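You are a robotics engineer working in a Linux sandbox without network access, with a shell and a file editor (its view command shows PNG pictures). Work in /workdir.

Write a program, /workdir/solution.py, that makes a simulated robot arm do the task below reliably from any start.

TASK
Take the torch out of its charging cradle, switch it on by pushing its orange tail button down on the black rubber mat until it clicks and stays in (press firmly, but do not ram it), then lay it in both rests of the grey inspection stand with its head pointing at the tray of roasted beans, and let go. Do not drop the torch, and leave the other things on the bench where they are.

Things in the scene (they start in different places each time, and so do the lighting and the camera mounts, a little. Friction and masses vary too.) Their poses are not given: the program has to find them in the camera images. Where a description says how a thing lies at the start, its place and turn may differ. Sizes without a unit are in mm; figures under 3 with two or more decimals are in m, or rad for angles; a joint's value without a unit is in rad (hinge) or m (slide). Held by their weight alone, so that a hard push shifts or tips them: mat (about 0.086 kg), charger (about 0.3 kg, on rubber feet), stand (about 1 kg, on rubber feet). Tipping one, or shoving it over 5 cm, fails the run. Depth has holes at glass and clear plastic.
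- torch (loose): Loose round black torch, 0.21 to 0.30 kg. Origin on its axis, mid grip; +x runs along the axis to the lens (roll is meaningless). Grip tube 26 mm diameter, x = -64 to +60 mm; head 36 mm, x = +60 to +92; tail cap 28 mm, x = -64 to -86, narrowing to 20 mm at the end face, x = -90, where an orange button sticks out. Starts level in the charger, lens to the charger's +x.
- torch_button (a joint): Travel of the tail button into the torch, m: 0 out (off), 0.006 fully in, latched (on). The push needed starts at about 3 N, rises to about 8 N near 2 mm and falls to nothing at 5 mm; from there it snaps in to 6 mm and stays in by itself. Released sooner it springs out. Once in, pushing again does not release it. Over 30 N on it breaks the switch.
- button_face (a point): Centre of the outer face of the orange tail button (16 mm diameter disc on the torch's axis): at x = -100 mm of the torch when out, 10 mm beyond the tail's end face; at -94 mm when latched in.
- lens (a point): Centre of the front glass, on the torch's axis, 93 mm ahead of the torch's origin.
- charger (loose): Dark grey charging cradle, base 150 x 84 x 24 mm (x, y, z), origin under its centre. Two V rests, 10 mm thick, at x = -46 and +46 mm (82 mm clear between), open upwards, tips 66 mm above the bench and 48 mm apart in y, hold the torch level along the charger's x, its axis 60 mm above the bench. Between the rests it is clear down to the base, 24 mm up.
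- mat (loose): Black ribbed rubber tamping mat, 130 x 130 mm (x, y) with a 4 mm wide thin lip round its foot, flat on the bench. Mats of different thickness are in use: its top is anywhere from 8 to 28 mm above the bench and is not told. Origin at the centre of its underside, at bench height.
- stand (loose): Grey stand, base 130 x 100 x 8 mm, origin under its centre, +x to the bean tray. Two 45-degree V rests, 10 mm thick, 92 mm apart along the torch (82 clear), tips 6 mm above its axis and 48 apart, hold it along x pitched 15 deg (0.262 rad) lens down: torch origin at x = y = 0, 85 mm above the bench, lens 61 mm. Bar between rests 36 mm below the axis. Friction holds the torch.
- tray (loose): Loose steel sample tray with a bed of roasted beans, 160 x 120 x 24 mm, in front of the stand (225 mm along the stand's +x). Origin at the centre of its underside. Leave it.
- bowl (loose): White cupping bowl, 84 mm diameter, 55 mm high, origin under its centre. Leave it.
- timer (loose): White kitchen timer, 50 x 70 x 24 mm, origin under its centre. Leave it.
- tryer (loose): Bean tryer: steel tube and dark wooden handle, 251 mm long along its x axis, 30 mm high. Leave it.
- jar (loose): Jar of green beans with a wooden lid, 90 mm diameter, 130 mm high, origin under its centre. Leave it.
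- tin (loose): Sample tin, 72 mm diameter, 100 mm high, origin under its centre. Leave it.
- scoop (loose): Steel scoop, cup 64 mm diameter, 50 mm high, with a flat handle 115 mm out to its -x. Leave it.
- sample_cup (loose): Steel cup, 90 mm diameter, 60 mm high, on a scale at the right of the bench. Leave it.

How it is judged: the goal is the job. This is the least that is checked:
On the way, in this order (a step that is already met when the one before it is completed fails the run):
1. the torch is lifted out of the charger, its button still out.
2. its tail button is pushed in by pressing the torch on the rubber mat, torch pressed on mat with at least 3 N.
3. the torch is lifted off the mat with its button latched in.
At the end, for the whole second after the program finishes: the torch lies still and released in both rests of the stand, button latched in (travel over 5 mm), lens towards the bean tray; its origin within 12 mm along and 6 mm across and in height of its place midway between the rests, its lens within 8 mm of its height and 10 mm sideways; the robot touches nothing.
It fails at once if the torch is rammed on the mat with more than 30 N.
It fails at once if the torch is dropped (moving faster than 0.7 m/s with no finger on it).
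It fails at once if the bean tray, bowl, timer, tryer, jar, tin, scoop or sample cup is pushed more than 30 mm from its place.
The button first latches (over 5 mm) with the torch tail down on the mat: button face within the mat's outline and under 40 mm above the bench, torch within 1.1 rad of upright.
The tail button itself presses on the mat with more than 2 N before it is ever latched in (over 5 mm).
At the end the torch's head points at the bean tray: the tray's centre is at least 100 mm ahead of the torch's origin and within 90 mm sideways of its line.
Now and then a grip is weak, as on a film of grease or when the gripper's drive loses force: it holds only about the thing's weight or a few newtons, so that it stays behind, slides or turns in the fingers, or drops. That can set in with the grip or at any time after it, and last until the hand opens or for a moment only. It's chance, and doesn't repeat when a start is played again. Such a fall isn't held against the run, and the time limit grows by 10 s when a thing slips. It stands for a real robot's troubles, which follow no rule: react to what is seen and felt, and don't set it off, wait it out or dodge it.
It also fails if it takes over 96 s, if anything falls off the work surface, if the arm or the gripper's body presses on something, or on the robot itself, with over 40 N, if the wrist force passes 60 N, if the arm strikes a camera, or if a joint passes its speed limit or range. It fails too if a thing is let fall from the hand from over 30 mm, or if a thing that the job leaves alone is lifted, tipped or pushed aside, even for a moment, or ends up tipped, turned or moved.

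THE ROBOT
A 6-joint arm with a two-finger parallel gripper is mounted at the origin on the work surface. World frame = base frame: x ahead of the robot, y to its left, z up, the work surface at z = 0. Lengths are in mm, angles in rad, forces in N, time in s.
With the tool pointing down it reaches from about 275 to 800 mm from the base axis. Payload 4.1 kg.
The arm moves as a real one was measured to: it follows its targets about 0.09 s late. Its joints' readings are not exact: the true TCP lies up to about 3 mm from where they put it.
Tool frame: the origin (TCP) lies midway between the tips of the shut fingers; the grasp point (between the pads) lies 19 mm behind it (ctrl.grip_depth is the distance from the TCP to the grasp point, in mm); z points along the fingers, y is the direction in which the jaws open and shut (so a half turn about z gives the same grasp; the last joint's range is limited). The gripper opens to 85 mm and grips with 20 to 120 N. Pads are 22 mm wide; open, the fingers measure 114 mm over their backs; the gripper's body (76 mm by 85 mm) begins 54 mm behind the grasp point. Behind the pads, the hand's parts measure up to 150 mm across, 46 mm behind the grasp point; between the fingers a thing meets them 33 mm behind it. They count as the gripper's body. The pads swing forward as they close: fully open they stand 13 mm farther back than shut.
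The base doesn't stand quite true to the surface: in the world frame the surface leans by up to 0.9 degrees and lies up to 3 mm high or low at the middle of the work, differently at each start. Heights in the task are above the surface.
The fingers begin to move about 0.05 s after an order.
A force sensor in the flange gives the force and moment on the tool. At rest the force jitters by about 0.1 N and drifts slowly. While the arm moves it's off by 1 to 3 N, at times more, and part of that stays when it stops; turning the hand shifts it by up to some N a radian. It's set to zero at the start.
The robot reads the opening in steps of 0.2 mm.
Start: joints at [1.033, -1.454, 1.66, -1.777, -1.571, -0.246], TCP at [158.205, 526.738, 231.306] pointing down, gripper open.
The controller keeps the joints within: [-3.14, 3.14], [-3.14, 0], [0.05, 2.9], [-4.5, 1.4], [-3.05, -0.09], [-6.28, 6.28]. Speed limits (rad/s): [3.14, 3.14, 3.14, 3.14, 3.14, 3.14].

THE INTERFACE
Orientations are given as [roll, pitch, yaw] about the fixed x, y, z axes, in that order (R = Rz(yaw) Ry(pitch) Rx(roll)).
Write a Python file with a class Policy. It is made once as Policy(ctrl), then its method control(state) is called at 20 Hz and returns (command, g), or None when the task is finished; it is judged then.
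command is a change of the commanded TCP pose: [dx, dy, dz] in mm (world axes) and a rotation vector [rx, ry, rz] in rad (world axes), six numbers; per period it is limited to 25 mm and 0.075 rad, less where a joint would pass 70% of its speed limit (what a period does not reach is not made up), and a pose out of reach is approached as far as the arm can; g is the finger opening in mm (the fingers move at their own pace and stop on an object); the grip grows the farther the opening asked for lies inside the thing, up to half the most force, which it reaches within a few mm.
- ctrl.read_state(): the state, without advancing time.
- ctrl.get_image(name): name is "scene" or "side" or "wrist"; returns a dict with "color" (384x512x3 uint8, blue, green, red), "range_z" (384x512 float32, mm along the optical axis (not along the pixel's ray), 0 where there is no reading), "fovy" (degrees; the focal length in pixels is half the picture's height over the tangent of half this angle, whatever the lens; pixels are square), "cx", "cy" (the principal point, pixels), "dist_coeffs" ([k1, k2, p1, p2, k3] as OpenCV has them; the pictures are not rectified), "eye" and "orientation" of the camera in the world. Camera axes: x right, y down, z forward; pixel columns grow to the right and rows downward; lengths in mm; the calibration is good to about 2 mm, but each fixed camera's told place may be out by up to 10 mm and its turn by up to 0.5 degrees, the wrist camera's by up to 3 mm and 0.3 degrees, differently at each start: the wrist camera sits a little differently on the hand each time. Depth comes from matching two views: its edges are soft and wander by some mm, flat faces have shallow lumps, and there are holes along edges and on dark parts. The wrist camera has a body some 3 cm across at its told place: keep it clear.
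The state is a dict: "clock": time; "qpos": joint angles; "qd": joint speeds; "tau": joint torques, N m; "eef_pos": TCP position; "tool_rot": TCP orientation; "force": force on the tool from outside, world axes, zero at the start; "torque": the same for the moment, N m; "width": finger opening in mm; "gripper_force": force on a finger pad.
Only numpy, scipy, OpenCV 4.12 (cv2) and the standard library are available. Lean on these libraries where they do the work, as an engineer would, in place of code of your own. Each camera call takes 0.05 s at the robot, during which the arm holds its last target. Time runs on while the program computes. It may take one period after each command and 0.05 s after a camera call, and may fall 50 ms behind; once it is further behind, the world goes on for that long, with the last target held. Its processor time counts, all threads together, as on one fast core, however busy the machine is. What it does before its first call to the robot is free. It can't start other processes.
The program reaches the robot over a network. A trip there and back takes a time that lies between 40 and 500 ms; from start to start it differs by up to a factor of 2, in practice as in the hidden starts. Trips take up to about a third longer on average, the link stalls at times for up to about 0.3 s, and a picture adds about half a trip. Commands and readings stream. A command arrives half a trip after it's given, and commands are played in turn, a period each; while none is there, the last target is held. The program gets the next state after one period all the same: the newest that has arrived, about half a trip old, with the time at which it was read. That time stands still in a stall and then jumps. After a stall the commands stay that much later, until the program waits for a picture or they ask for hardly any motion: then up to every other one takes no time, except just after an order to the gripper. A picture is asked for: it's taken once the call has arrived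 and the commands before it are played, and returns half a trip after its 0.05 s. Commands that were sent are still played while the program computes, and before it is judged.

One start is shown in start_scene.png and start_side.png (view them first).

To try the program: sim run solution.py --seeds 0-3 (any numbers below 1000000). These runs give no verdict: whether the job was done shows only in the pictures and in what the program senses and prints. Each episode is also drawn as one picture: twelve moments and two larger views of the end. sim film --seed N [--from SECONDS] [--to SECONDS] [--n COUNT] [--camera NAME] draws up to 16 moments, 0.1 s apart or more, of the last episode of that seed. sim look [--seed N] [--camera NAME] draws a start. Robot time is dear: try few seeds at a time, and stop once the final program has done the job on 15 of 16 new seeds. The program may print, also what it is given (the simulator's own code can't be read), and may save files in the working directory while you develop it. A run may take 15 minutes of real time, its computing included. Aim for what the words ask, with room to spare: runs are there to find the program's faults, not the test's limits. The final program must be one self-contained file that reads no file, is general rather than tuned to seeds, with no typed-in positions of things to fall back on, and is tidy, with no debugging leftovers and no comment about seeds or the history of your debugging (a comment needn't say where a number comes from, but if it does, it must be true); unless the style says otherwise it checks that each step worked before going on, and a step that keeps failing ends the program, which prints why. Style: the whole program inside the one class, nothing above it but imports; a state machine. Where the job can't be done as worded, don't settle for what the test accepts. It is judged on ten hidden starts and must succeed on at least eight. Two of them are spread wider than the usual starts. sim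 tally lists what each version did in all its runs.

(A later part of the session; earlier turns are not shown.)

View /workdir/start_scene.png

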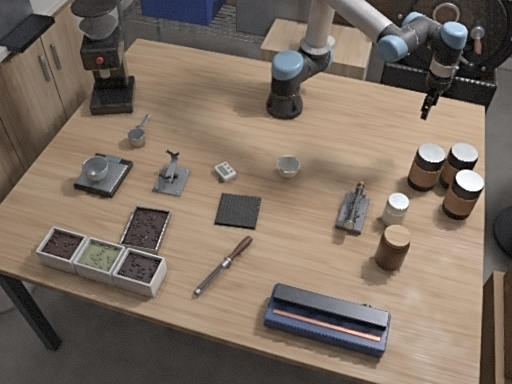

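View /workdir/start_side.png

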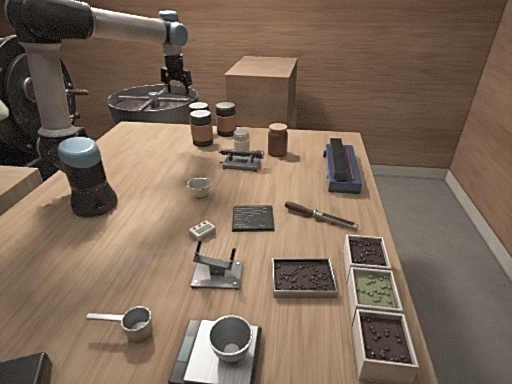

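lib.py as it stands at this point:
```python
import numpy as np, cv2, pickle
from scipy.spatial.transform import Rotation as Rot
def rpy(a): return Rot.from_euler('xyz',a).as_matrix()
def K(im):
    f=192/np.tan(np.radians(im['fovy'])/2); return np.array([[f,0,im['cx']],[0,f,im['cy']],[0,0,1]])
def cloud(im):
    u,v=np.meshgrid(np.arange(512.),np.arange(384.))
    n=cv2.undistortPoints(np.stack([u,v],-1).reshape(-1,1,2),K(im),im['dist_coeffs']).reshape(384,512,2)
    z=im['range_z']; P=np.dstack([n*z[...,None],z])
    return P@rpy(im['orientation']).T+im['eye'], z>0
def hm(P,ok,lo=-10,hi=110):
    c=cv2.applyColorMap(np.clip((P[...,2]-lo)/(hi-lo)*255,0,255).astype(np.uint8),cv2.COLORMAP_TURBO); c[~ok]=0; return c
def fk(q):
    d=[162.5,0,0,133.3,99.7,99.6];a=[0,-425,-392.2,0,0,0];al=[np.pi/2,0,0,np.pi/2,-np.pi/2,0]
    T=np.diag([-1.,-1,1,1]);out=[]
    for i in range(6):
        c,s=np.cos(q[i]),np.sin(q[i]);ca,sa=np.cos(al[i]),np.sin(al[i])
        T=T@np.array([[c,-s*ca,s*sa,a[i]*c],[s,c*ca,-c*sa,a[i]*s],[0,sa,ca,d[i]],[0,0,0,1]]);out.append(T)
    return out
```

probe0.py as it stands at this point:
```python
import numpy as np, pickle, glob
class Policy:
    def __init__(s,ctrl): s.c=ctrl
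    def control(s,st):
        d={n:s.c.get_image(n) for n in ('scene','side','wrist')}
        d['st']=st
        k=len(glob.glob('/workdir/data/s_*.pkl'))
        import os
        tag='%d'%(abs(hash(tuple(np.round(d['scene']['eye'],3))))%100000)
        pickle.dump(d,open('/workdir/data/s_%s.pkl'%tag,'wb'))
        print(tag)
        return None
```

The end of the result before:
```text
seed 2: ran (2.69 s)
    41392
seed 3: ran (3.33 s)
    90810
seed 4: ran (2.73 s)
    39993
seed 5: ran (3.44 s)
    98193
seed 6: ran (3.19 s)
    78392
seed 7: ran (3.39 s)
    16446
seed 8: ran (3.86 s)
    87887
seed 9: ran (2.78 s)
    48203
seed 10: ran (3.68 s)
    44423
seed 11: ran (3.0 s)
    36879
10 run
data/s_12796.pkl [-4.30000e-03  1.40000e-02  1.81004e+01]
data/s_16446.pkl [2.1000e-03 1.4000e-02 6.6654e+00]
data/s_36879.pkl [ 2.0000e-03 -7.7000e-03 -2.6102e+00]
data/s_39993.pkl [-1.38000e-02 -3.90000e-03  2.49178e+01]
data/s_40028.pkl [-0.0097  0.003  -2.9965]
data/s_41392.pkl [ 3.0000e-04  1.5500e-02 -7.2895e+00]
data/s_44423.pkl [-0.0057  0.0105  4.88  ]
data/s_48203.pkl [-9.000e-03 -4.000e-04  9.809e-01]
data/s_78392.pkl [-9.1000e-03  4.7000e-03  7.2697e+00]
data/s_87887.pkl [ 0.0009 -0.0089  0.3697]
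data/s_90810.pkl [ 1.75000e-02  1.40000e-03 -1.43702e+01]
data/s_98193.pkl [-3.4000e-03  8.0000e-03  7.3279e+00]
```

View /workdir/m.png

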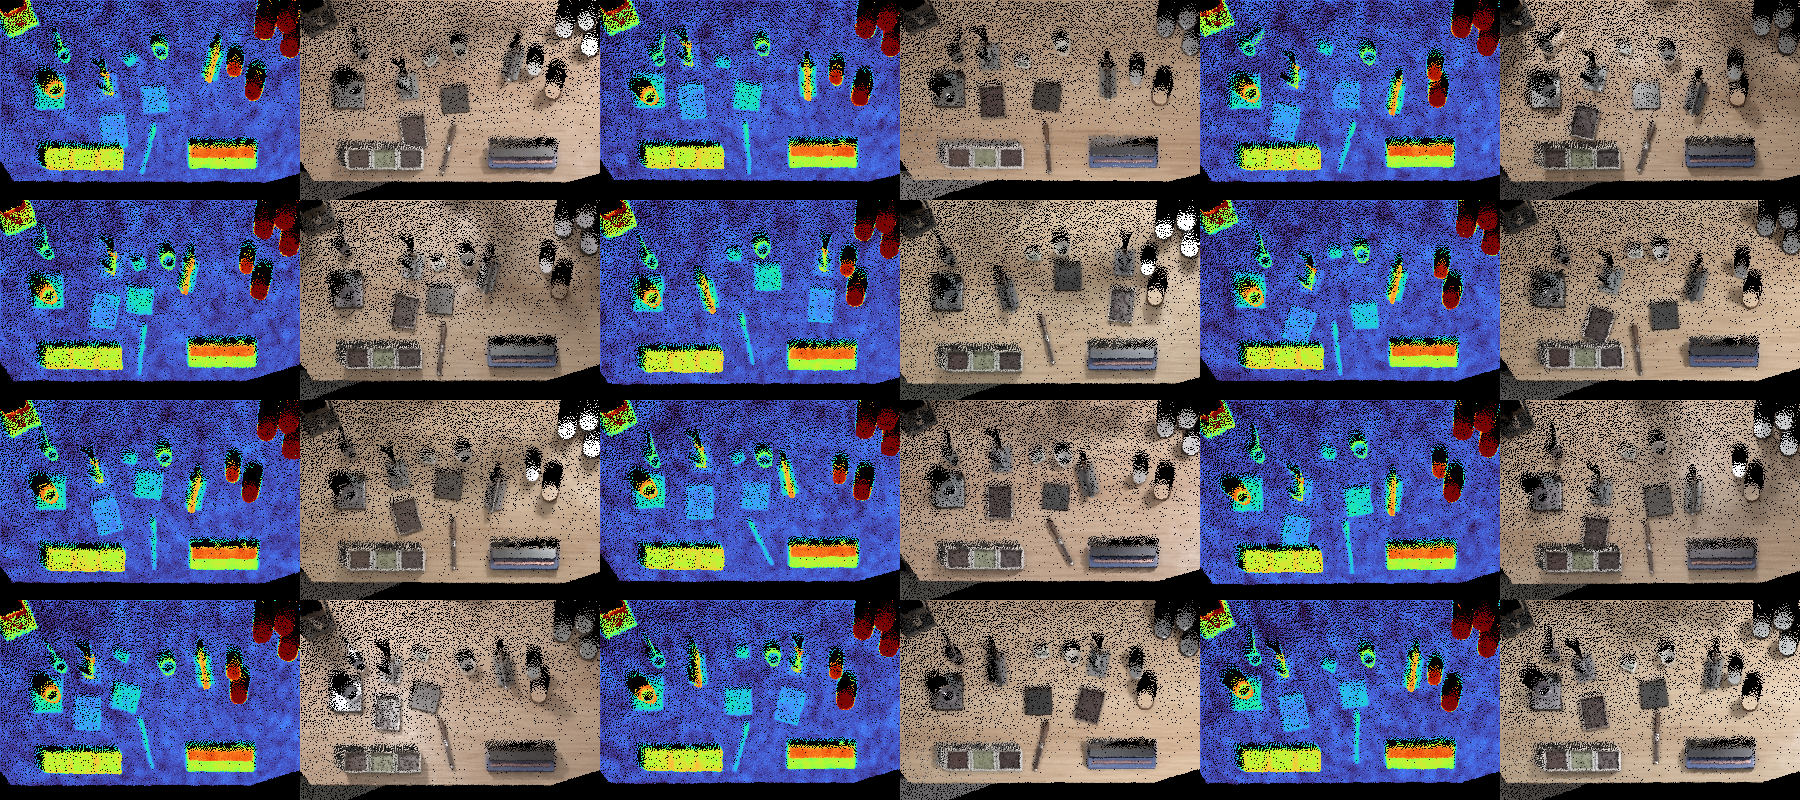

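```bash
cd /workdir; cat > base.py <<'E'
import cv2
import numpy as np
from scipy import ndimage
from scipy.spatial.transform import Rotation


class Base:
    DT = 0.05
    UP = np.array([0.0, 0.0, 1.0])
    D1, A2, A3, D4, D5, D6 = 163.0, 425.0, 392.0, 134.0, 100.0, 273.3
    CELL = 5.0
    MAP_LOW = np.array([100.0, -750.0])
    MAP_SHAPE = (180, 300)

    @staticmethod
    def pose(position=(0, 0, 0), rotation=None):
        T = np.eye(4)
        T[:3, 3] = position
        if rotation is not None:
            T[:3, :3] = rotation
        return T

    @staticmethod
    def rot(axes, angles):
        return Rotation.from_euler(axes, angles).as_matrix()

    @staticmethod
    def apply(T, points):
        return np.asarray(points) @ T[:3, :3].T + T[:3, 3]

    def links(self, q):
        table = [(self.D1, 0, np.pi / 2), (0, -self.A2, 0), (0, -self.A3, 0),
                 (self.D4, 0, np.pi / 2), (self.D5, 0, -np.pi / 2), (self.D6, 0, 0)]
        T, frames = np.diag([-1.0, -1.0, 1.0, 1.0]), []
        for angle, (d, a, twist) in zip(np.asarray(q) - [0, 0, 0, 0, 0, np.pi / 2], table):
            c, s, ct, st = np.cos(angle), np.sin(angle), np.cos(twist), np.sin(twist)
            T = T @ np.array([[c, -s * ct, s * st, a * c], [s, c * ct, -c * st, a * s], [0, st, ct, d], [0, 0, 0, 1]])
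            frames.append(T)
        return frames

    def joints(self, T, near):
        z = T[:3, 2]
        wrist = T[:3, 3] - self.D6 * z
        radius = np.hypot(*wrist[:2])
        if radius < self.D4 + 40:
            return None
        q1 = np.arctan2(wrist[1], wrist[0]) - np.arcsin(self.D4 / radius)
        out, side = np.array([np.cos(q1), np.sin(q1), 0]), np.array([-np.sin(q1), np.cos(q1), 0])
        q5 = -np.arccos(np.clip(z @ side, -1, 1))
        axis = np.cross(z, side)
        axis /= np.linalg.norm(axis) + 1e-9
        reach = wrist - self.D5 * axis
        r, h = reach @ out, reach[2] - self.D1
        cos3 = (r * r + h * h - self.A2 ** 2 - self.A3 ** 2) / (2 * self.A2 * self.A3)
        if abs(cos3) > 1:
            return None
        q3 = np.arccos(cos3)
        q2 = -np.arctan2(h, r) - np.arctan2(self.A3 * np.sin(q3), self.A2 + self.A3 * cos3)
        q4 = -np.pi / 2 - np.arctan2(axis[2], axis @ out) - q2 - q3
        q = np.array([q1, q2, q3, q4, q5, 0.0])
        x = self.links(q)[-1][:3, :3].T @ T[:3, 0]
        q[5] = near[5] + (np.arctan2(x[1], x[0]) - near[5] + np.pi) % (2 * np.pi) - np.pi
        return q

    def cloud(self, image):
        rows, cols = image["range_z"].shape
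        f = rows / 2 / np.tan(np.radians(image["fovy"]) / 2)
        K = np.array([[f, 0, image["cx"]], [0, f, image["cy"]], [0, 0, 1]])
        pixels = np.dstack(np.meshgrid(np.arange(cols), np.arange(rows))).reshape(-1, 1, 2).astype(np.float32)
        rays = cv2.undistortPoints(pixels, K, np.asarray(image["dist_coeffs"])).reshape(-1, 2)
        z = image["range_z"].ravel()
        ok = z > 0
        P = np.c_[rays, np.ones(len(z))][ok] * z[ok, None]
        return self.apply(self.pose(image["eye"], self.rot("xyz", image["orientation"])), P), image["color"].reshape(-1, 3)[ok].astype(float)

    @staticmethod
    def fit_bench(points):
        P = points[(abs(points[:, 2]) < 45) & (points[:, 0] > 100) & (points[:, 0] < 950) & (abs(points[:, 1]) < 650)][::7]
        A = np.c_[P[:, :2], np.ones(len(P))]
        plane = np.array([0, 0, np.percentile(P[:, 2], 35)])
        for band in (15, 10, 7, 5, 4, 3):
            keep = abs(A @ plane - P[:, 2]) < band
            plane = np.linalg.lstsq(A[keep], P[keep, 2], rcond=None)[0]
        return plane

    def layers(self, points, colours):
        plane = self.fit_bench(points)
        h = points[:, 2] - points[:, :2] @ plane[:2] - plane[2]
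        cell = np.floor((points[:, :2] - self.MAP_LOW) / self.CELL).astype(int)
        ok = np.all((cell >= 0) & (cell < self.MAP_SHAPE), axis=1) & (h > -20) & (h < 200)
        h, colours, cell = h[ok], colours[ok], cell[ok]
        warmth = (colours[:, 2] - colours[:, 0]) / (colours[:, 2] + colours[:, 0] + 1)
        shade = colours.sum(axis=1)
        unlike_wood = (warmth < 0.55 * np.median(warmth)) | (shade < 0.55 * np.median(shade))
        thing = 0.5 * np.clip((h - 2) / 5, 0, 1) + 0.5 * unlike_wood
        votes = {"bench": (1 - thing) * (h < 12), "low": thing * (h < 35), "high": (h > 35) & (h < 100)}
        index = np.ravel_multi_index(cell.T, self.MAP_SHAPE)
        def spread(w):
            return cv2.GaussianBlur(np.bincount(index, w, np.prod(self.MAP_SHAPE)).reshape(self.MAP_SHAPE).astype(np.float32), (0, 0), 0.6)
        count = spread(np.ones(len(h)))
        return {name: (spread(v.astype(float)) + 0.02) / (count + 0.06) for name, v in votes.items()}

    def match(self, layers, parts, turn, allowed):
        """parts: (layer, weight, centre x, half length, half width, inner half length, inner half width)"""
        n = int(max(np.hypot(abs(p[2]) + p[3], p[4]) for p in parts) / self.CELL) + 1
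        gx, gy = np.mgrid[-n:n + 1, -n:n + 1] * self.CELL
        best = (-1, None, None)
        for yaw in np.arange(0, turn - 1e-6, np.radians(10)):
            x, y = gx * np.cos(yaw) + gy * np.sin(yaw), gy * np.cos(yaw) - gx * np.sin(yaw)
            kernels = {}
            for layer, weight, cx, hx, hy, ix, iy in parts:
                area = (abs(x - cx) <= hx) & (abs(y) <= hy) & ~((abs(x - cx) < ix) & (abs(y) < iy))
                kernels[layer] = kernels.get(layer, 0) + weight * area / area.sum()
            score = sum(cv2.filter2D(layers[k], -1, v.astype(np.float32), borderType=cv2.BORDER_CONSTANT) for k, v in kernels.items())
            score = score * allowed / sum(p[1] for p in parts)
            at = np.unravel_index(score.argmax(), score.shape)
            if score[at] > best[0]:
                best = (score[at], self.MAP_LOW + (np.array(at) + 0.5) * self.CELL, yaw)
        return best

    def survey(self, image):
        L = self.layers(*self.cloud(image))
        xy = np.dstack(np.indices(self.MAP_SHAPE)) * self.CELL + self.MAP_LOW
        r = np.linalg.norm(xy, axis=2)
        allowed = (r > 250) & (r < 850)
        found = {}
        for name, parts, turn in (
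            ("charger", [("high", 2, 0, 88, 11, 0, 0), ("low", 1, 0, 70, 40, 99, 22), ("bench", 1, 0, 95, 60, 999, 48)], np.pi),
            ("stand", [("high", 1, 0, 48, 8, 0, 0), ("low", 1, 0, 62, 48, 99, 24), ("bench", 1, 0, 80, 66, 70, 55),
                       ("low", 1.5, 225, 76, 56, 0, 0), ("bench", 1, 225, 96, 76, 85, 65)], 2 * np.pi),
            ("mat", [("low", 1, 0, 62, 62, 0, 0), ("bench", 1, 0, 84, 84, 72, 72)], np.pi / 2)):
            s, c, yaw = found[name] = self.match(L, parts, turn, allowed)
            allowed &= np.linalg.norm(xy - c, axis=2) > 80
            if name == "stand":
                allowed &= np.linalg.norm(xy - c - 225 * np.array([np.cos(yaw), np.sin(yaw)]), axis=2) > 90
            found[name + '2'] = self.match(L, parts, turn, allowed)[0]
        return found, L
E
cat > t1.py <<'E'
from lib import *
from base import Base
import glob,time
np.set_printoptions(precision=3,suppress=True)
b=Base();d=pickle.load(open('data/s_40028.pkl','rb'));st=d['st']
print(b.links(st['qpos'])[-1],st['eef_pos'])
rng=np.random.default_rng(0)
for i in range(4):
    q=st['qpos']+rng.uniform(-.7,.7,6);print(b.joints(b.links(q)[-1],q)-q)
for f in sorted(glob.glob('data/s_*')):
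    d=pickle.load(open(f,'rb'))
    for n in ('scene','side'):
        t=time.process_time();r,L=b.survey(d[n])
        print(f[7:12],n[:4],' | '.join('%s %.2f (%.2f) %4.0f %4.0f %3.0f'%(k,r[k][0],r[k+'2'],*r[k][1],np.degrees(r[k][2])) for k in('charger','stand','mat')),round(time.process_time()-t,2))
E
python3 t1.py
```

```text
[[  0.288   0.958  -0.    158.205]
 [  0.958  -0.288  -0.    526.738]
 [ -0.      0.     -1.    231.397]
 [  0.      0.      0.      1.   ]] [158.205 526.738 231.297]
[ 0.  0. -0.  0.  0. -0.]
[ 0.  0. -0. -0. -0.  0.]
[ 0.  0. -0.  0.  0.  0.]
[ 0.  0. -0.  0. -0.  0.]
12796 scen charger 0.84 (0.67)  398  318 170 | stand 0.74 (0.60)  528 -212  10 | mat 0.91 (0.64)  598   22  10 3.6
12796 side charger 0.63 (0.58)  418  302 160 | stand 0.73 (0.63)  528 -218  10 | mat 0.88 (0.63)  592   18  10 2.84
16446 scen charger 0.88 (0.66)  488  288   0 | stand 0.76 (0.66)  382 -302   0 | mat 0.85 (0.64)  582  -18  80 2.92
16446 side charger 0.64 (0.59)  502  278   0 | stand 0.77 (0.64)  388 -302   0 | mat 0.83 (0.64)  582  -22  80 3.08
36879 scen charger 0.86 (0.63)  572  228 170 | stand 0.77 (0.66)  482 -278 350 | mat 0.88 (0.66)  578  -18   0 3.05
36879 side charger 0.63 (0.59)  588  238 160 | stand 0.77 (0.65)  498 -258 350 | mat 0.85 (0.62)  582   -8   0 2.86
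39993 scen charger 0.87 (0.65)  452  192 170 | stand 0.77 (0.66)  428 -188 350 | mat 0.85 (0.62)  598  -52   0 2.97
39993 side charger 0.59 (0.56)  488  182 160 | stand 0.77 (0.61)  438 -182 350 | mat 0.84 (0.61)  602  -52   0 3.12
40028 scen charger 0.88 (0.67)  558 -218  20 | stand 0.79 (0.59)  408  372   0 | mat 0.87 (0.63)  482   88   0 2.92
40028 side charger 0.58 (0.57)  568 -222  10 | stand 0.66 (0.59)  402  368   0 | mat 0.84 (0.63)  478   82   0 3.17
41392 scen charger 0.85 (0.62)  508  232 170 | stand 0.74 (0.62)  498 -198 340 | mat 0.89 (0.62)  678   72   0 3.25
41392 side charger 0.60 (0.57)  548  218 160 | stand 0.76 (0.66)  528 -192 340 | mat 0.85 (0.64)  698   62   0 3.09
44423 scen charger 0.85 (0.68)  548  228 170 | stand 0.76 (0.62)  468 -258  10 | mat 0.84 (0.63)  522   -8  80 3.03
44423 side charger 0.60 (0.55)  568  222 170 | stand 0.67 (0.60)  462 -258  10 | mat 0.66 (0.63)  518   -8  80 2.94
48203 scen charger 0.89 (0.66)  488  188  10 | stand 0.79 (0.65)  388 -242   0 | mat 0.89 (0.63)  582   28  80 3.55
48203 side charger 0.63 (0.57)  492  182  10 | stand 0.73 (0.67)  388 -238   0 | mat 0.89 (0.62)  578   28   0 2.97
78392 scen charger 0.87 (0.64)  562  212   0 | stand 0.71 (0.60)  538 -248 350 | mat 0.83 (0.64)  608   42  10 3.26
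78392 side charger 0.62 (0.60)  582  222 170 | stand 0.72 (0.60)  548 -228 350 | mat 0.86 (0.65)  608   48  10 3.24
87887 scen charger 0.88 (0.64)  432  268  10 | stand 0.74 (0.64)  448 -298 350 | mat 0.81 (0.63)  582 -122  80 3.3
87887 side charger 0.59 (0.58)  438  262  10 | stand 0.74 (0.60)  428 -292   0 | mat 0.86 (0.63)  568 -128  80 2.83
90810 scen charger 0.79 (0.69)  422 -268  10 | stand 0.84 (0.61)  408  238 350 | mat 0.89 (0.63)  602  -58   0 3.16
90810 side charger 0.58 (0.57)  452  488 100 | stand 0.67 (0.64)  418  252 350 | mat 0.87 (0.62)  608  -52   0 2.56
98193 scen charger 0.88 (0.66)  442  318 170 | stand 0.79 (0.66)  442 -328  10 | mat 0.89 (0.63)  568   18  10 3.24
98193 side charger 0.63 (0.59)  452  322 170 | stand 0.78 (0.66)  438 -312  10 | mat 0.87 (0.65)  562   28  10 3.53
```

```bash
cd /workdir; cat > mk.py <<'E'
src=open('base.py').read().replace('class Base','class Policy').replace("            found[name + '2'] = self.match(L, parts, turn, allowed)[0]\n","")
src+='''
    def __init__(s,ctrl):
        s.c=ctrl; s.gen=s.run(); s.g=85; s.log=[]
    def control(s,st):
        s.st=st
        if not s.log: s.T=s.now()
        s.log.append((st,s.T.copy()))
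        T=next(s.gen,None)
        if T is None: return None
        cmd=np.r_[T[:3,3]-s.T[:3,3],Rotation.from_matrix(T[:3,:3]@s.T[:3,:3].T).as_rotvec()]
        s.T=T
        return cmd,s.g
    def now(s): return s.pose(s.st['eef_pos'],s.rot('xyz',s.st['tool_rot']))
    def go(s,T,near6=None):
        q0=s.joints(s.T,s.st['qpos']);q1=s.joints(T,q0)
        dur=max(abs(q1-q0).max()*1.5/1.2,np.linalg.norm(T[:3,3]-s.T[:3,3])*1.5/350,0.5);n=int(dur/s.DT)+1
        for i in range(1,n+1):
            u=i/n;yield s.links(q0+(q1-q0)*u*u*(3-2*u))[-1]
        for i in range(16): yield s.T
        print(s.st['clock'],s.now()[:3,3]-s.T[:3,3],s.st['force'])
    def run(s):
        import pickle
        im=s.c.get_image('scene');found,_=s.survey(im);out={'scene':im,'found':found}
        w=s.c.get_image('wrist');out['w0']=(w,s.st)
        cam=np.linalg.inv(s.now())@s.pose(w['eye'],s.rot('xyz',w['orientation']))
        for name,z in(('stand',50),('mat',20),('charger',60)):
            _,c,yaw=found[name]
            if name=='mat':yaw=0
            if np.cos(yaw)<0:yaw-=np.pi
            R=s.rot('z',yaw)@s.rot('y',np.radians(30))@np.diag([-1.,1,-1])
            T=s.pose(np.r_[c,z]-R@s.apply(cam,[0,-15,310]),R)
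            yield from s.go(T)
            out[name]=(s.c.get_image('wrist'),s.st)
        out['log']=s.log
        pickle.dump(out,open('/workdir/data/w_%d_%d.pkl'%tuple(found['mat'][1]),'wb'))
'''
open('probe1.py','w').write(src)
E
python3 mk.py; sim run probe1.py --seeds 1,8 || sim run probe1.py --seeds 1; ls data pics
```

```text
seed 1: ran (12.57 s, 0.36 s of it while the program computed)
  peaks (forces smoothed over 0.04 s; joint_speed as a share of its limit): {'wrist_N': 1.7, 'joint_speed': 0.38}
  printed:
    5.2833 [-0.00328294  0.01117927  0.02585434] [ 1.13274483  6.36504417 -1.19633954]
    7.9667 [0.00257872 0.00047254 0.01699839] [ 2.0809267   6.33406987 -1.40036467]
    10.5583 [-0.00240378 -0.00995682  0.02296585] [ 0.54902906  7.32192024 -1.78910462]
seed 8: ran (15.19 s, 0.31 s of it while the program computed)
  peaks (forces smoothed over 0.04 s; joint_speed as a share of its limit): {'wrist_N': 3.83, 'joint_speed': 0.31}
  printed:
    6.5917 [-0.00162162 -0.03082636 -0.05719951] [ 6.99593957  2.25781986 -2.78131039]
    9.2 [ 0.04497678  0.1408506  -0.0851674 ] [ 7.17291282  3.25634412 -2.48153492]
    12.7833 [ 0.07524772 -0.05072696  0.06528522] [ 7.6761211   4.64347731 -2.78693261]
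seed 1 drawn, picture: /workdir/pics/film_14_1.png
seed 8 drawn, picture: /workdir/pics/film_14_8.png
2 run
data:
s_12796.pkl
s_16446.pkl
s_36879.pkl
s_39993.pkl
s_40028.pkl
s_41392.pkl
s_44423.pkl
s_48203.pkl
s_78392.pkl
s_87887.pkl
s_90810.pkl
s_98193.pkl
w_482_87.pkl
w_582_-122.pkl

pics:
film_14_1.png
film_14_8.png
look_1.png
look_2.png
look_3.png
look_4.png
look_5.png
look_6.png
look_7.png
```

```bash
cd /workdir; python3 -c "
from lib import *
import glob
for k,f in enumerate(sorted(glob.glob('data/w_*'))):
  d=pickle.load(open(f,'rb'));cols=[]
  for n in('stand','mat','charger'):
    im=d[n][0];P,ok=cloud(im);cols.append(np.vstack([im['color'],hm(P,ok)]))
  cv2.imwrite(f'm{k}.png',cv2.resize(np.hstack(cols),None,fx=1.3,fy=1.3,interpolation=cv2.INTER_CUBIC))
"
```

View /workdir/m0.png

View /workdir/m1.png

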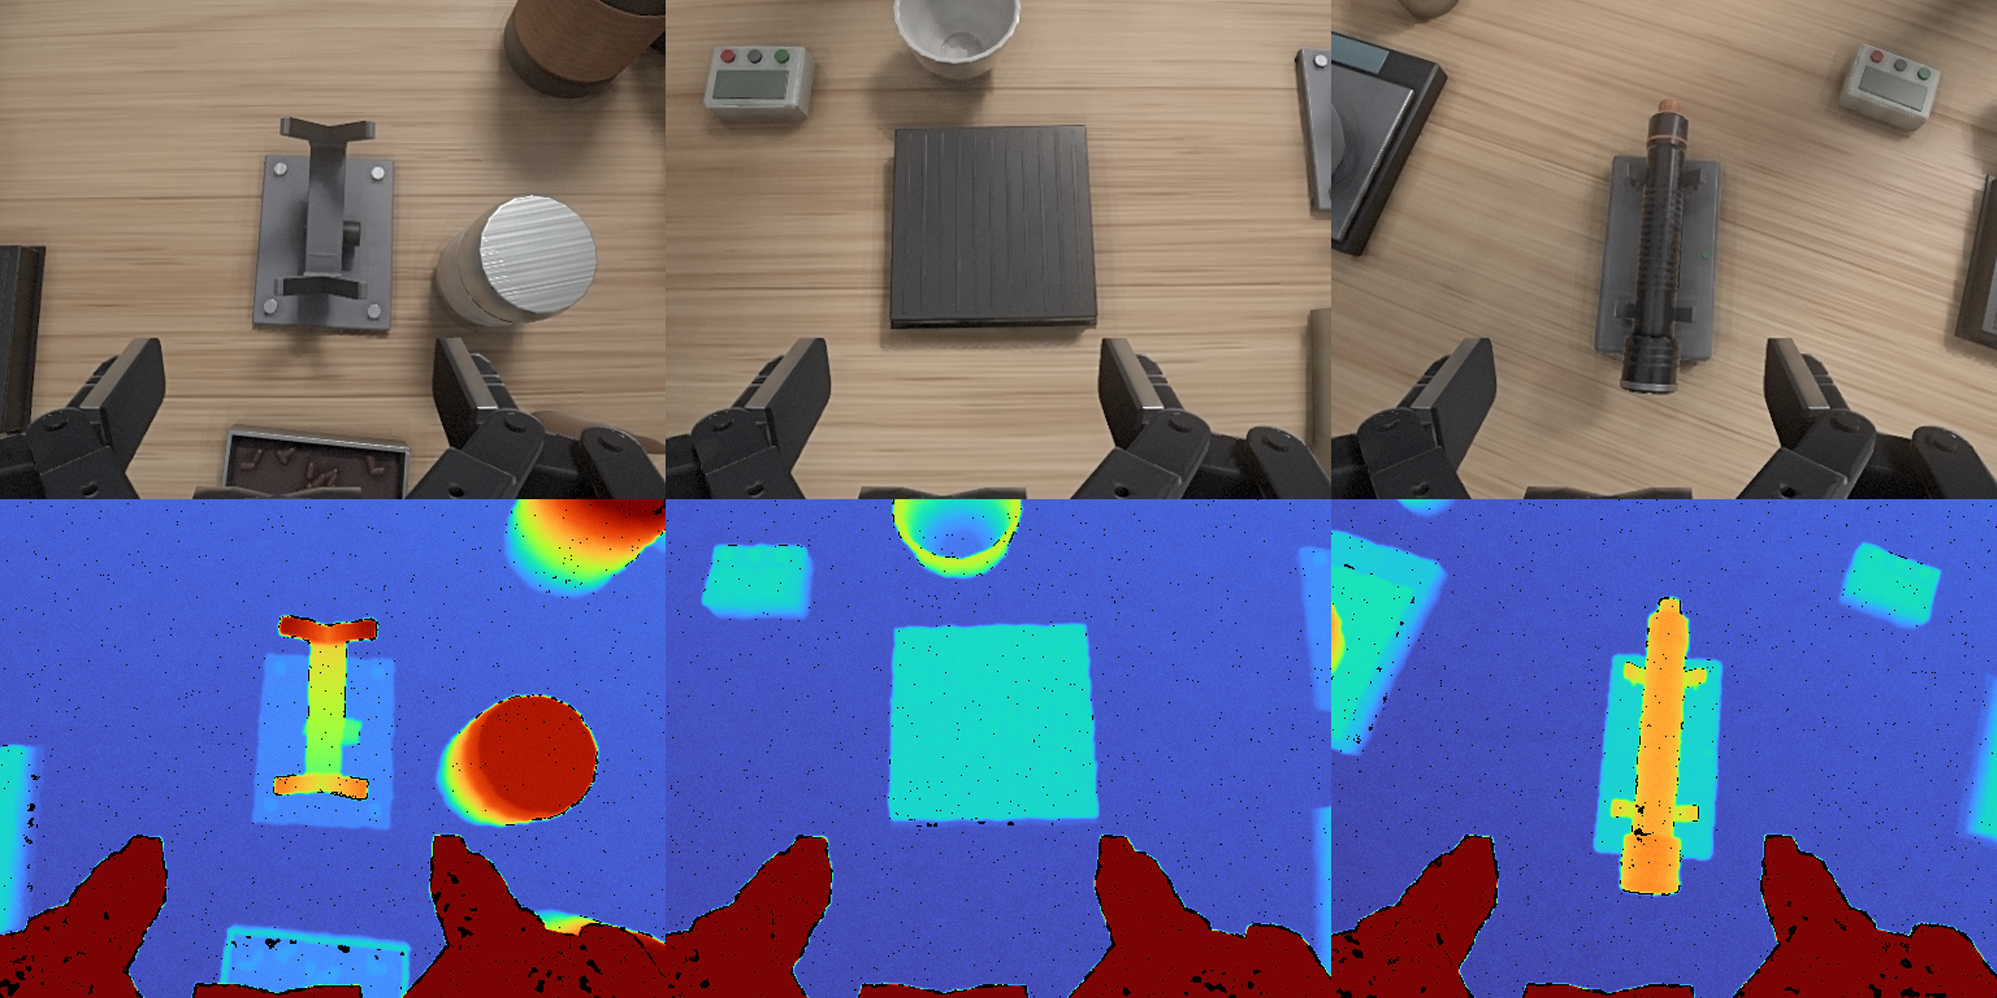

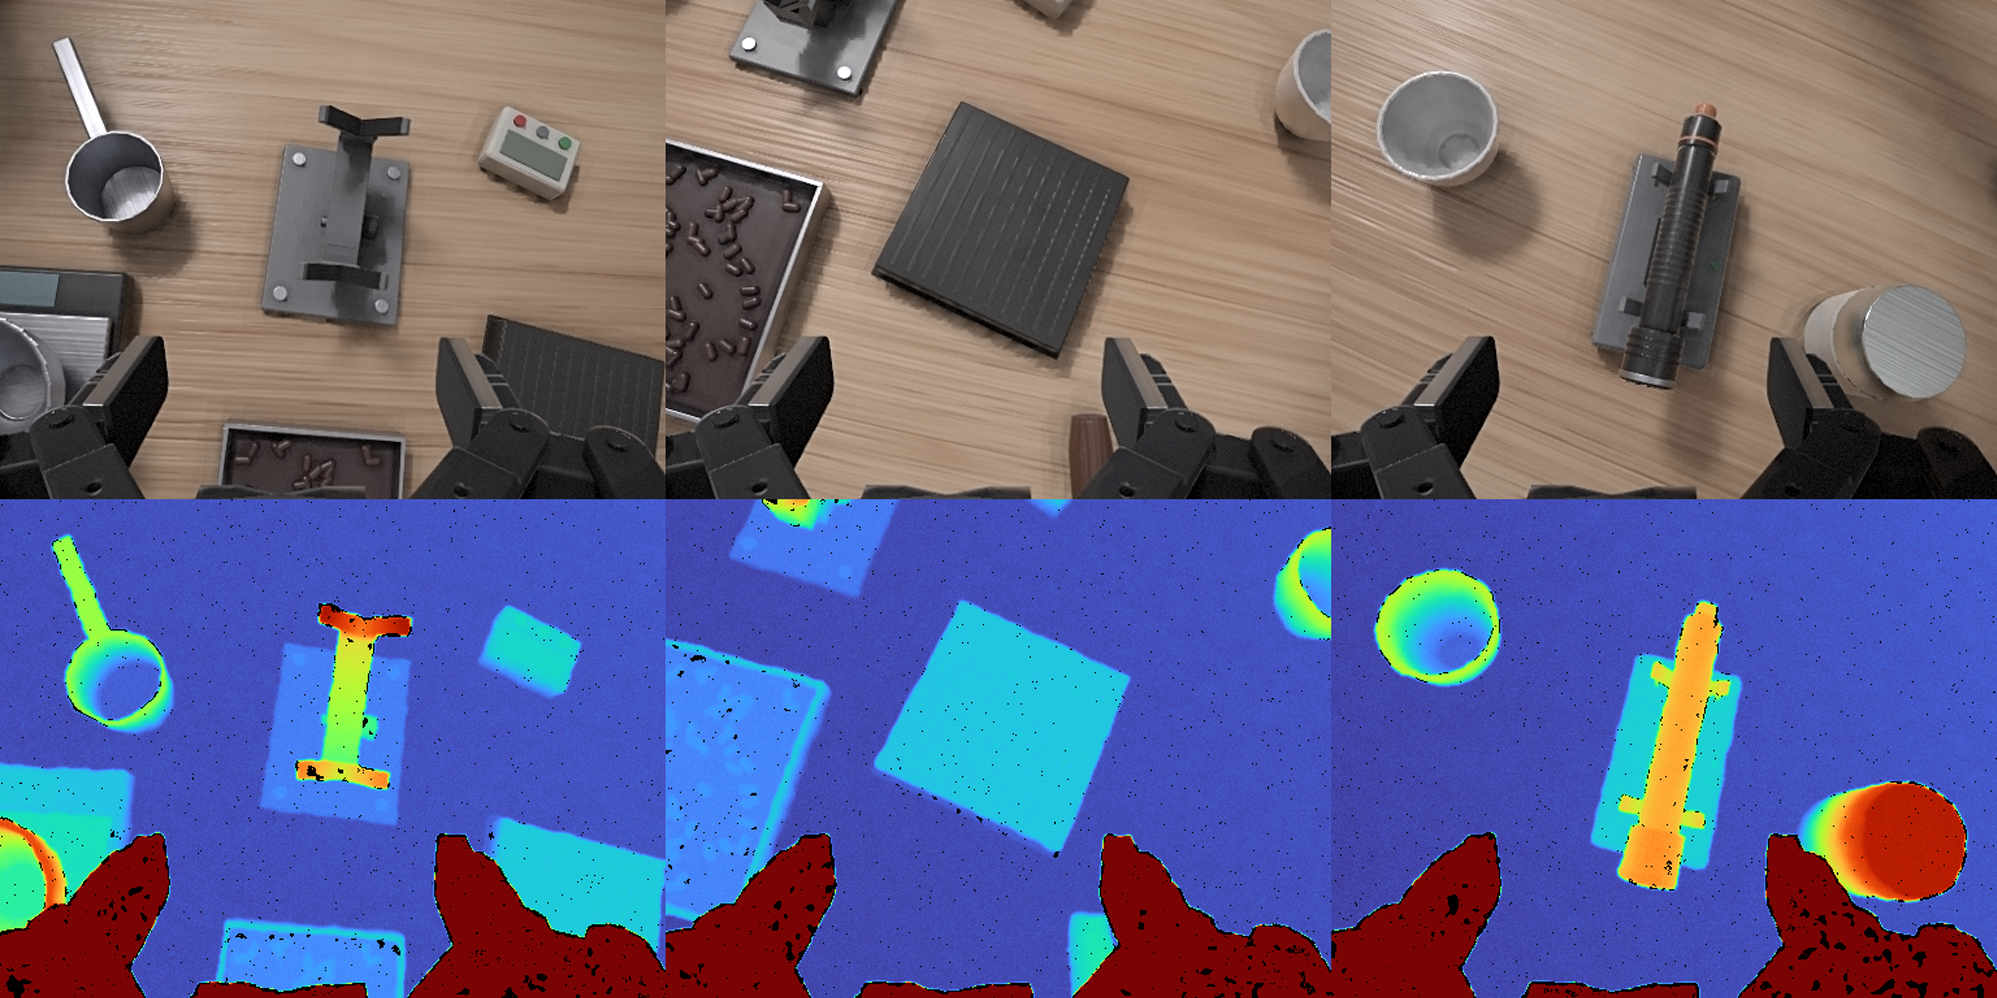

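```bash
cd /workdir; cat > t2.py <<'E'
from lib import *
from base import Base
import glob
np.set_printoptions(precision=1,suppress=True,linewidth=200)
b=Base();rows=[]
for f in sorted(glob.glob('data/w_*')):
    d=pickle.load(open(f,'rb'))
    im,st=d['charger'];P,C=b.cloud(im);pl=b.fit_bench(P);h=P[:,2]-P[:,:2]@pl[:2]-pl[2];print(pl*[1000,1000,1])
    c=d['found']['charger'][1];m=(h>68)&(h<85)&(np.linalg.norm(P[:,:2]-c,axis=1)<115)
    Q=P[m,:2];c=Q.mean(0);v=np.linalg.svd(Q-c,full_matrices=False)[2][0];v*=np.sign(v[0]);n=np.array([-v[1],v[0]])
    s=(P[:,:2]-c)@v;t=(P[:,:2]-c)@n;k=(abs(t)<4)&(h>55)&(h<85)&(abs(s)<130)
    s0=s[k].max()-93;s-=s0
    for x in list(range(-104,-56,2))+list(range(-50,54,20))+list(range(54,96,3)):
        j=k&(abs(s-x)<1)
        if j.any():print(x,j.sum(),np.median(h[j]).round(1),C[j].mean(0),end=' | ')
    print()
    for y in range(-18,19,2):
        j=(abs(s)<30)&(abs(t-y)<1)&(h>45)&(h<85)
        if j.any():print(y,np.median(h[j]).round(1),end=' | ')
    print()
    T=b.pose(st['eef_pos'],rpy(st['tool_rot']));L=b.apply(np.linalg.inv(T),P);j=(L[:,2]<10)&(L[:,2]>-35)&(abs(L[:,0])<25)&(abs(L[:,1])<70)
    print('fingers',np.percentile(L[j&(L[:,1]>0),1],[2,20,50,98]),np.percentile(L[j&(L[:,1]<0),1],[98,80,50,2]),np.percentile(L[j,2],[99]),np.percentile(L[j,0],[50,98]))
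    im,st=d['stand'];P,C=b.cloud(im);pl=b.fit_bench(P);h=P[:,2]-P[:,:2]@pl[:2]-pl[2];print(pl*[1000,1000,1])
    _,c,yaw=d['found']['stand'];v=np.array([np.cos(yaw),np.sin(yaw)]);n=np.array([-v[1],v[0]]);s=(P[:,:2]-c)@v;t=(P[:,:2]-c)@n
    k=(abs(s)<90)&(abs(t)<65)&(h<120)
    A=np.zeros((520,1400,3),np.uint8)
    for x,y in ((360+s[k]*4,500-h[k]*4),(1050+t[k]*4,500-h[k]*4)):A[y.astype(int).clip(0,519),x.astype(int).clip(0,1399)]=255
    rows.append(A)
cv2.imwrite('m.png',np.vstack(rows))
E
python3 t2.py
```

View /workdir/m.png

```text
[-9.7  2.3  6.8]
-104 1 58.6 [103. 125. 164.] | -102 3 62.4 [ 91.7 114.3 155. ] | -100 5 66.1 [ 91.4 114.2 157.2] | -98 15 67.1 [ 92.4 114.4 159.4] | -96 17 67.4 [ 88.5 109.9 156.8] | -94 17 67.6 [ 87.4 106.9 150.2] | -92 12 68.2 [ 90.4 107.2 143.7] | -90 9 70.0 [104.6 118.3 147.2] | -88 9 72.4 [ 80.6  91.8 113.8] | -86 18 73.3 [58.5 66.6 80.7] | -84 21 73.6 [64.2 70.  78.6] | -82 15 74.1 [68.3 72.6 79.2] | -80 22 74.1 [68.4 72.5 79. ] | -78 18 74.2 [69.7 73.3 79.4] | -76 17 74.0 [70.5 74.  80.1] | -74 24 73.9 [71.  74.9 82.4] | -72 22 73.9 [69.9 76.3 90.8] | -70 17 73.9 [ 95.1 104.9 128. ] | -68 22 74.0 [72.1 79.9 97.9] | -66 19 73.5 [67.6 72.1 80.8] | -64 26 73.3 [50.3 53.9 60.1] | -62 21 72.7 [60.6 63.8 69.2] | -60 25 72.6 [62.8 65.5 70.4] | -58 18 73.1 [62.2 64.7 69.2] | -50 23 72.9 [61.2 62.9 66.7] | -30 23 73.5 [59.7 60.  62.2] | -10 25 73.1 [55.8 55.7 56.8] | 10 22 73.2 [55.6 55.  56. ] | 30 24 73.3 [59.5 58.8 59.7] | 50 28 73.2 [59.4 58.5 59.4] | 54 25 73.3 [58.2 57.4 58.2] | 57 22 73.6 [43.2 42.4 43.4] | 60 30 77.1 [46.1 45.4 46. ] | 63 29 77.9 [56.2 54.7 55. ] | 66 30 77.7 [60.  58.  57.5] | 69 32 78.2 [58.  56.1 55.6] | 72 29 77.6 [54.3 52.4 52. ] | 75 28 78.2 [61.3 59.1 58.4] | 78 31 77.6 [50.4 49.2 49.7] | 81 30 77.4 [49.  48.  48.6] | 84 28 77.4 [46.9 45.8 46.2] | 87 29 78.3 [111.9 109.8 109. ] | 90 27 77.4 [55.6 58.5 61.7] | 93 8 64.1 [ 84.1  94.9 105.2] | 
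-16 45.3 | -14 53.1 | -12 65.0 | -10 69.2 | -8 71.1 | -6 72.2 | -4 73.0 | -2 73.5 | 0 73.5 | 2 73.2 | 4 72.8 | 6 71.9 | 8 70.6 | 10 68.8 | 12 63.6 | 14 51.4 | 
fingers [39.7 39.9 40.7 55.9] [-44.1 -44.6 -45.  -59.7] [1.2] [ 5.1 10.5]
[-9.8  4.3  4.8]
[-4.5  5.1  0.5]
-104 1 61.6 [110. 131. 172.] | -102 2 63.0 [113.  133.5 176. ] | -100 6 65.7 [104. 125. 169.] | -98 10 67.5 [105.2 126.  172.5] | -96 18 68.0 [ 96.2 116.9 164.2] | -94 15 68.1 [ 95.8 114.9 159.4] | -92 10 68.9 [101.9 116.5 152.6] | -90 7 70.7 [116.3 126.9 155.9] | -88 10 72.1 [ 83.   89.9 110. ] | -86 16 73.7 [77.9 80.  90.1] | -84 18 74.0 [73.1 72.7 76.3] | -82 21 73.9 [89.  87.8 89.4] | -80 19 74.2 [73.8 72.6 74.2] | -78 18 74.0 [64.9 63.8 65.2] | -76 19 74.0 [73.8 72.8 74.5] | -74 19 74.0 [61.7 62.3 67.6] | -72 19 73.9 [58.4 63.7 79.2] | -70 19 74.2 [110.2 119.8 145.1] | -68 18 74.2 [58.1 64.  81.8] | -66 25 73.9 [45.8 46.4 51.9] | -64 19 73.6 [47.3 46.2 47.9] | -62 20 73.5 [79.5 78.3 79.9] | -60 19 73.3 [83.4 81.9 83.5] | -58 22 73.4 [73.9 72.7 74. ] | -50 23 73.6 [78.2 76.9 78.1] | -30 16 73.5 [74.1 72.8 73.9] | -10 25 73.5 [65.7 64.3 65.4] | 10 22 73.7 [65.4 64.  64.8] | 30 25 73.4 [66.1 64.5 65.5] | 50 25 73.4 [58.5 57.2 58.4] | 54 25 73.5 [55.6 54.4 55.5] | 57 26 73.4 [48.  46.8 48. ] | 60 26 76.9 [56.9 55.8 56.9] | 63 27 77.6 [59.4 58.  58.7] | 66 28 77.8 [54.1 52.  52.3] | 69 27 78.1 [56.1 54.7 54.9] | 72 28 78.1 [52.5 51.  51.2] | 75 29 78.2 [56.1 54.2 54.4] | 78 28 77.8 [55.  53.4 54.2] | 81 26 77.7 [55.9 54.5 55.5] | 84 29 77.6 [53.9 52.2 53.1] | 87 31 78.3 [141.  136.3 136.8] | 90 28 77.9 [95.9 94.6 97.7] | 93 7 69.3 [ 80.9  90.3 103.6] | 
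-12 63.2 | -10 68.8 | -8 70.7 | -6 71.9 | -4 72.9 | -2 73.6 | 0 73.6 | 2 73.6 | 4 73.2 | 6 72.5 | 8 71.4 | 10 69.5 | 12 66.1 | 14 57.0 | 16 46.5 | 
fingers [40.8 41.1 41.7 57.6] [-43.6 -44.  -44.4 -59.8] [-0.6] [ 5.2 11.1]
[-2.   2.5  2.2]
```

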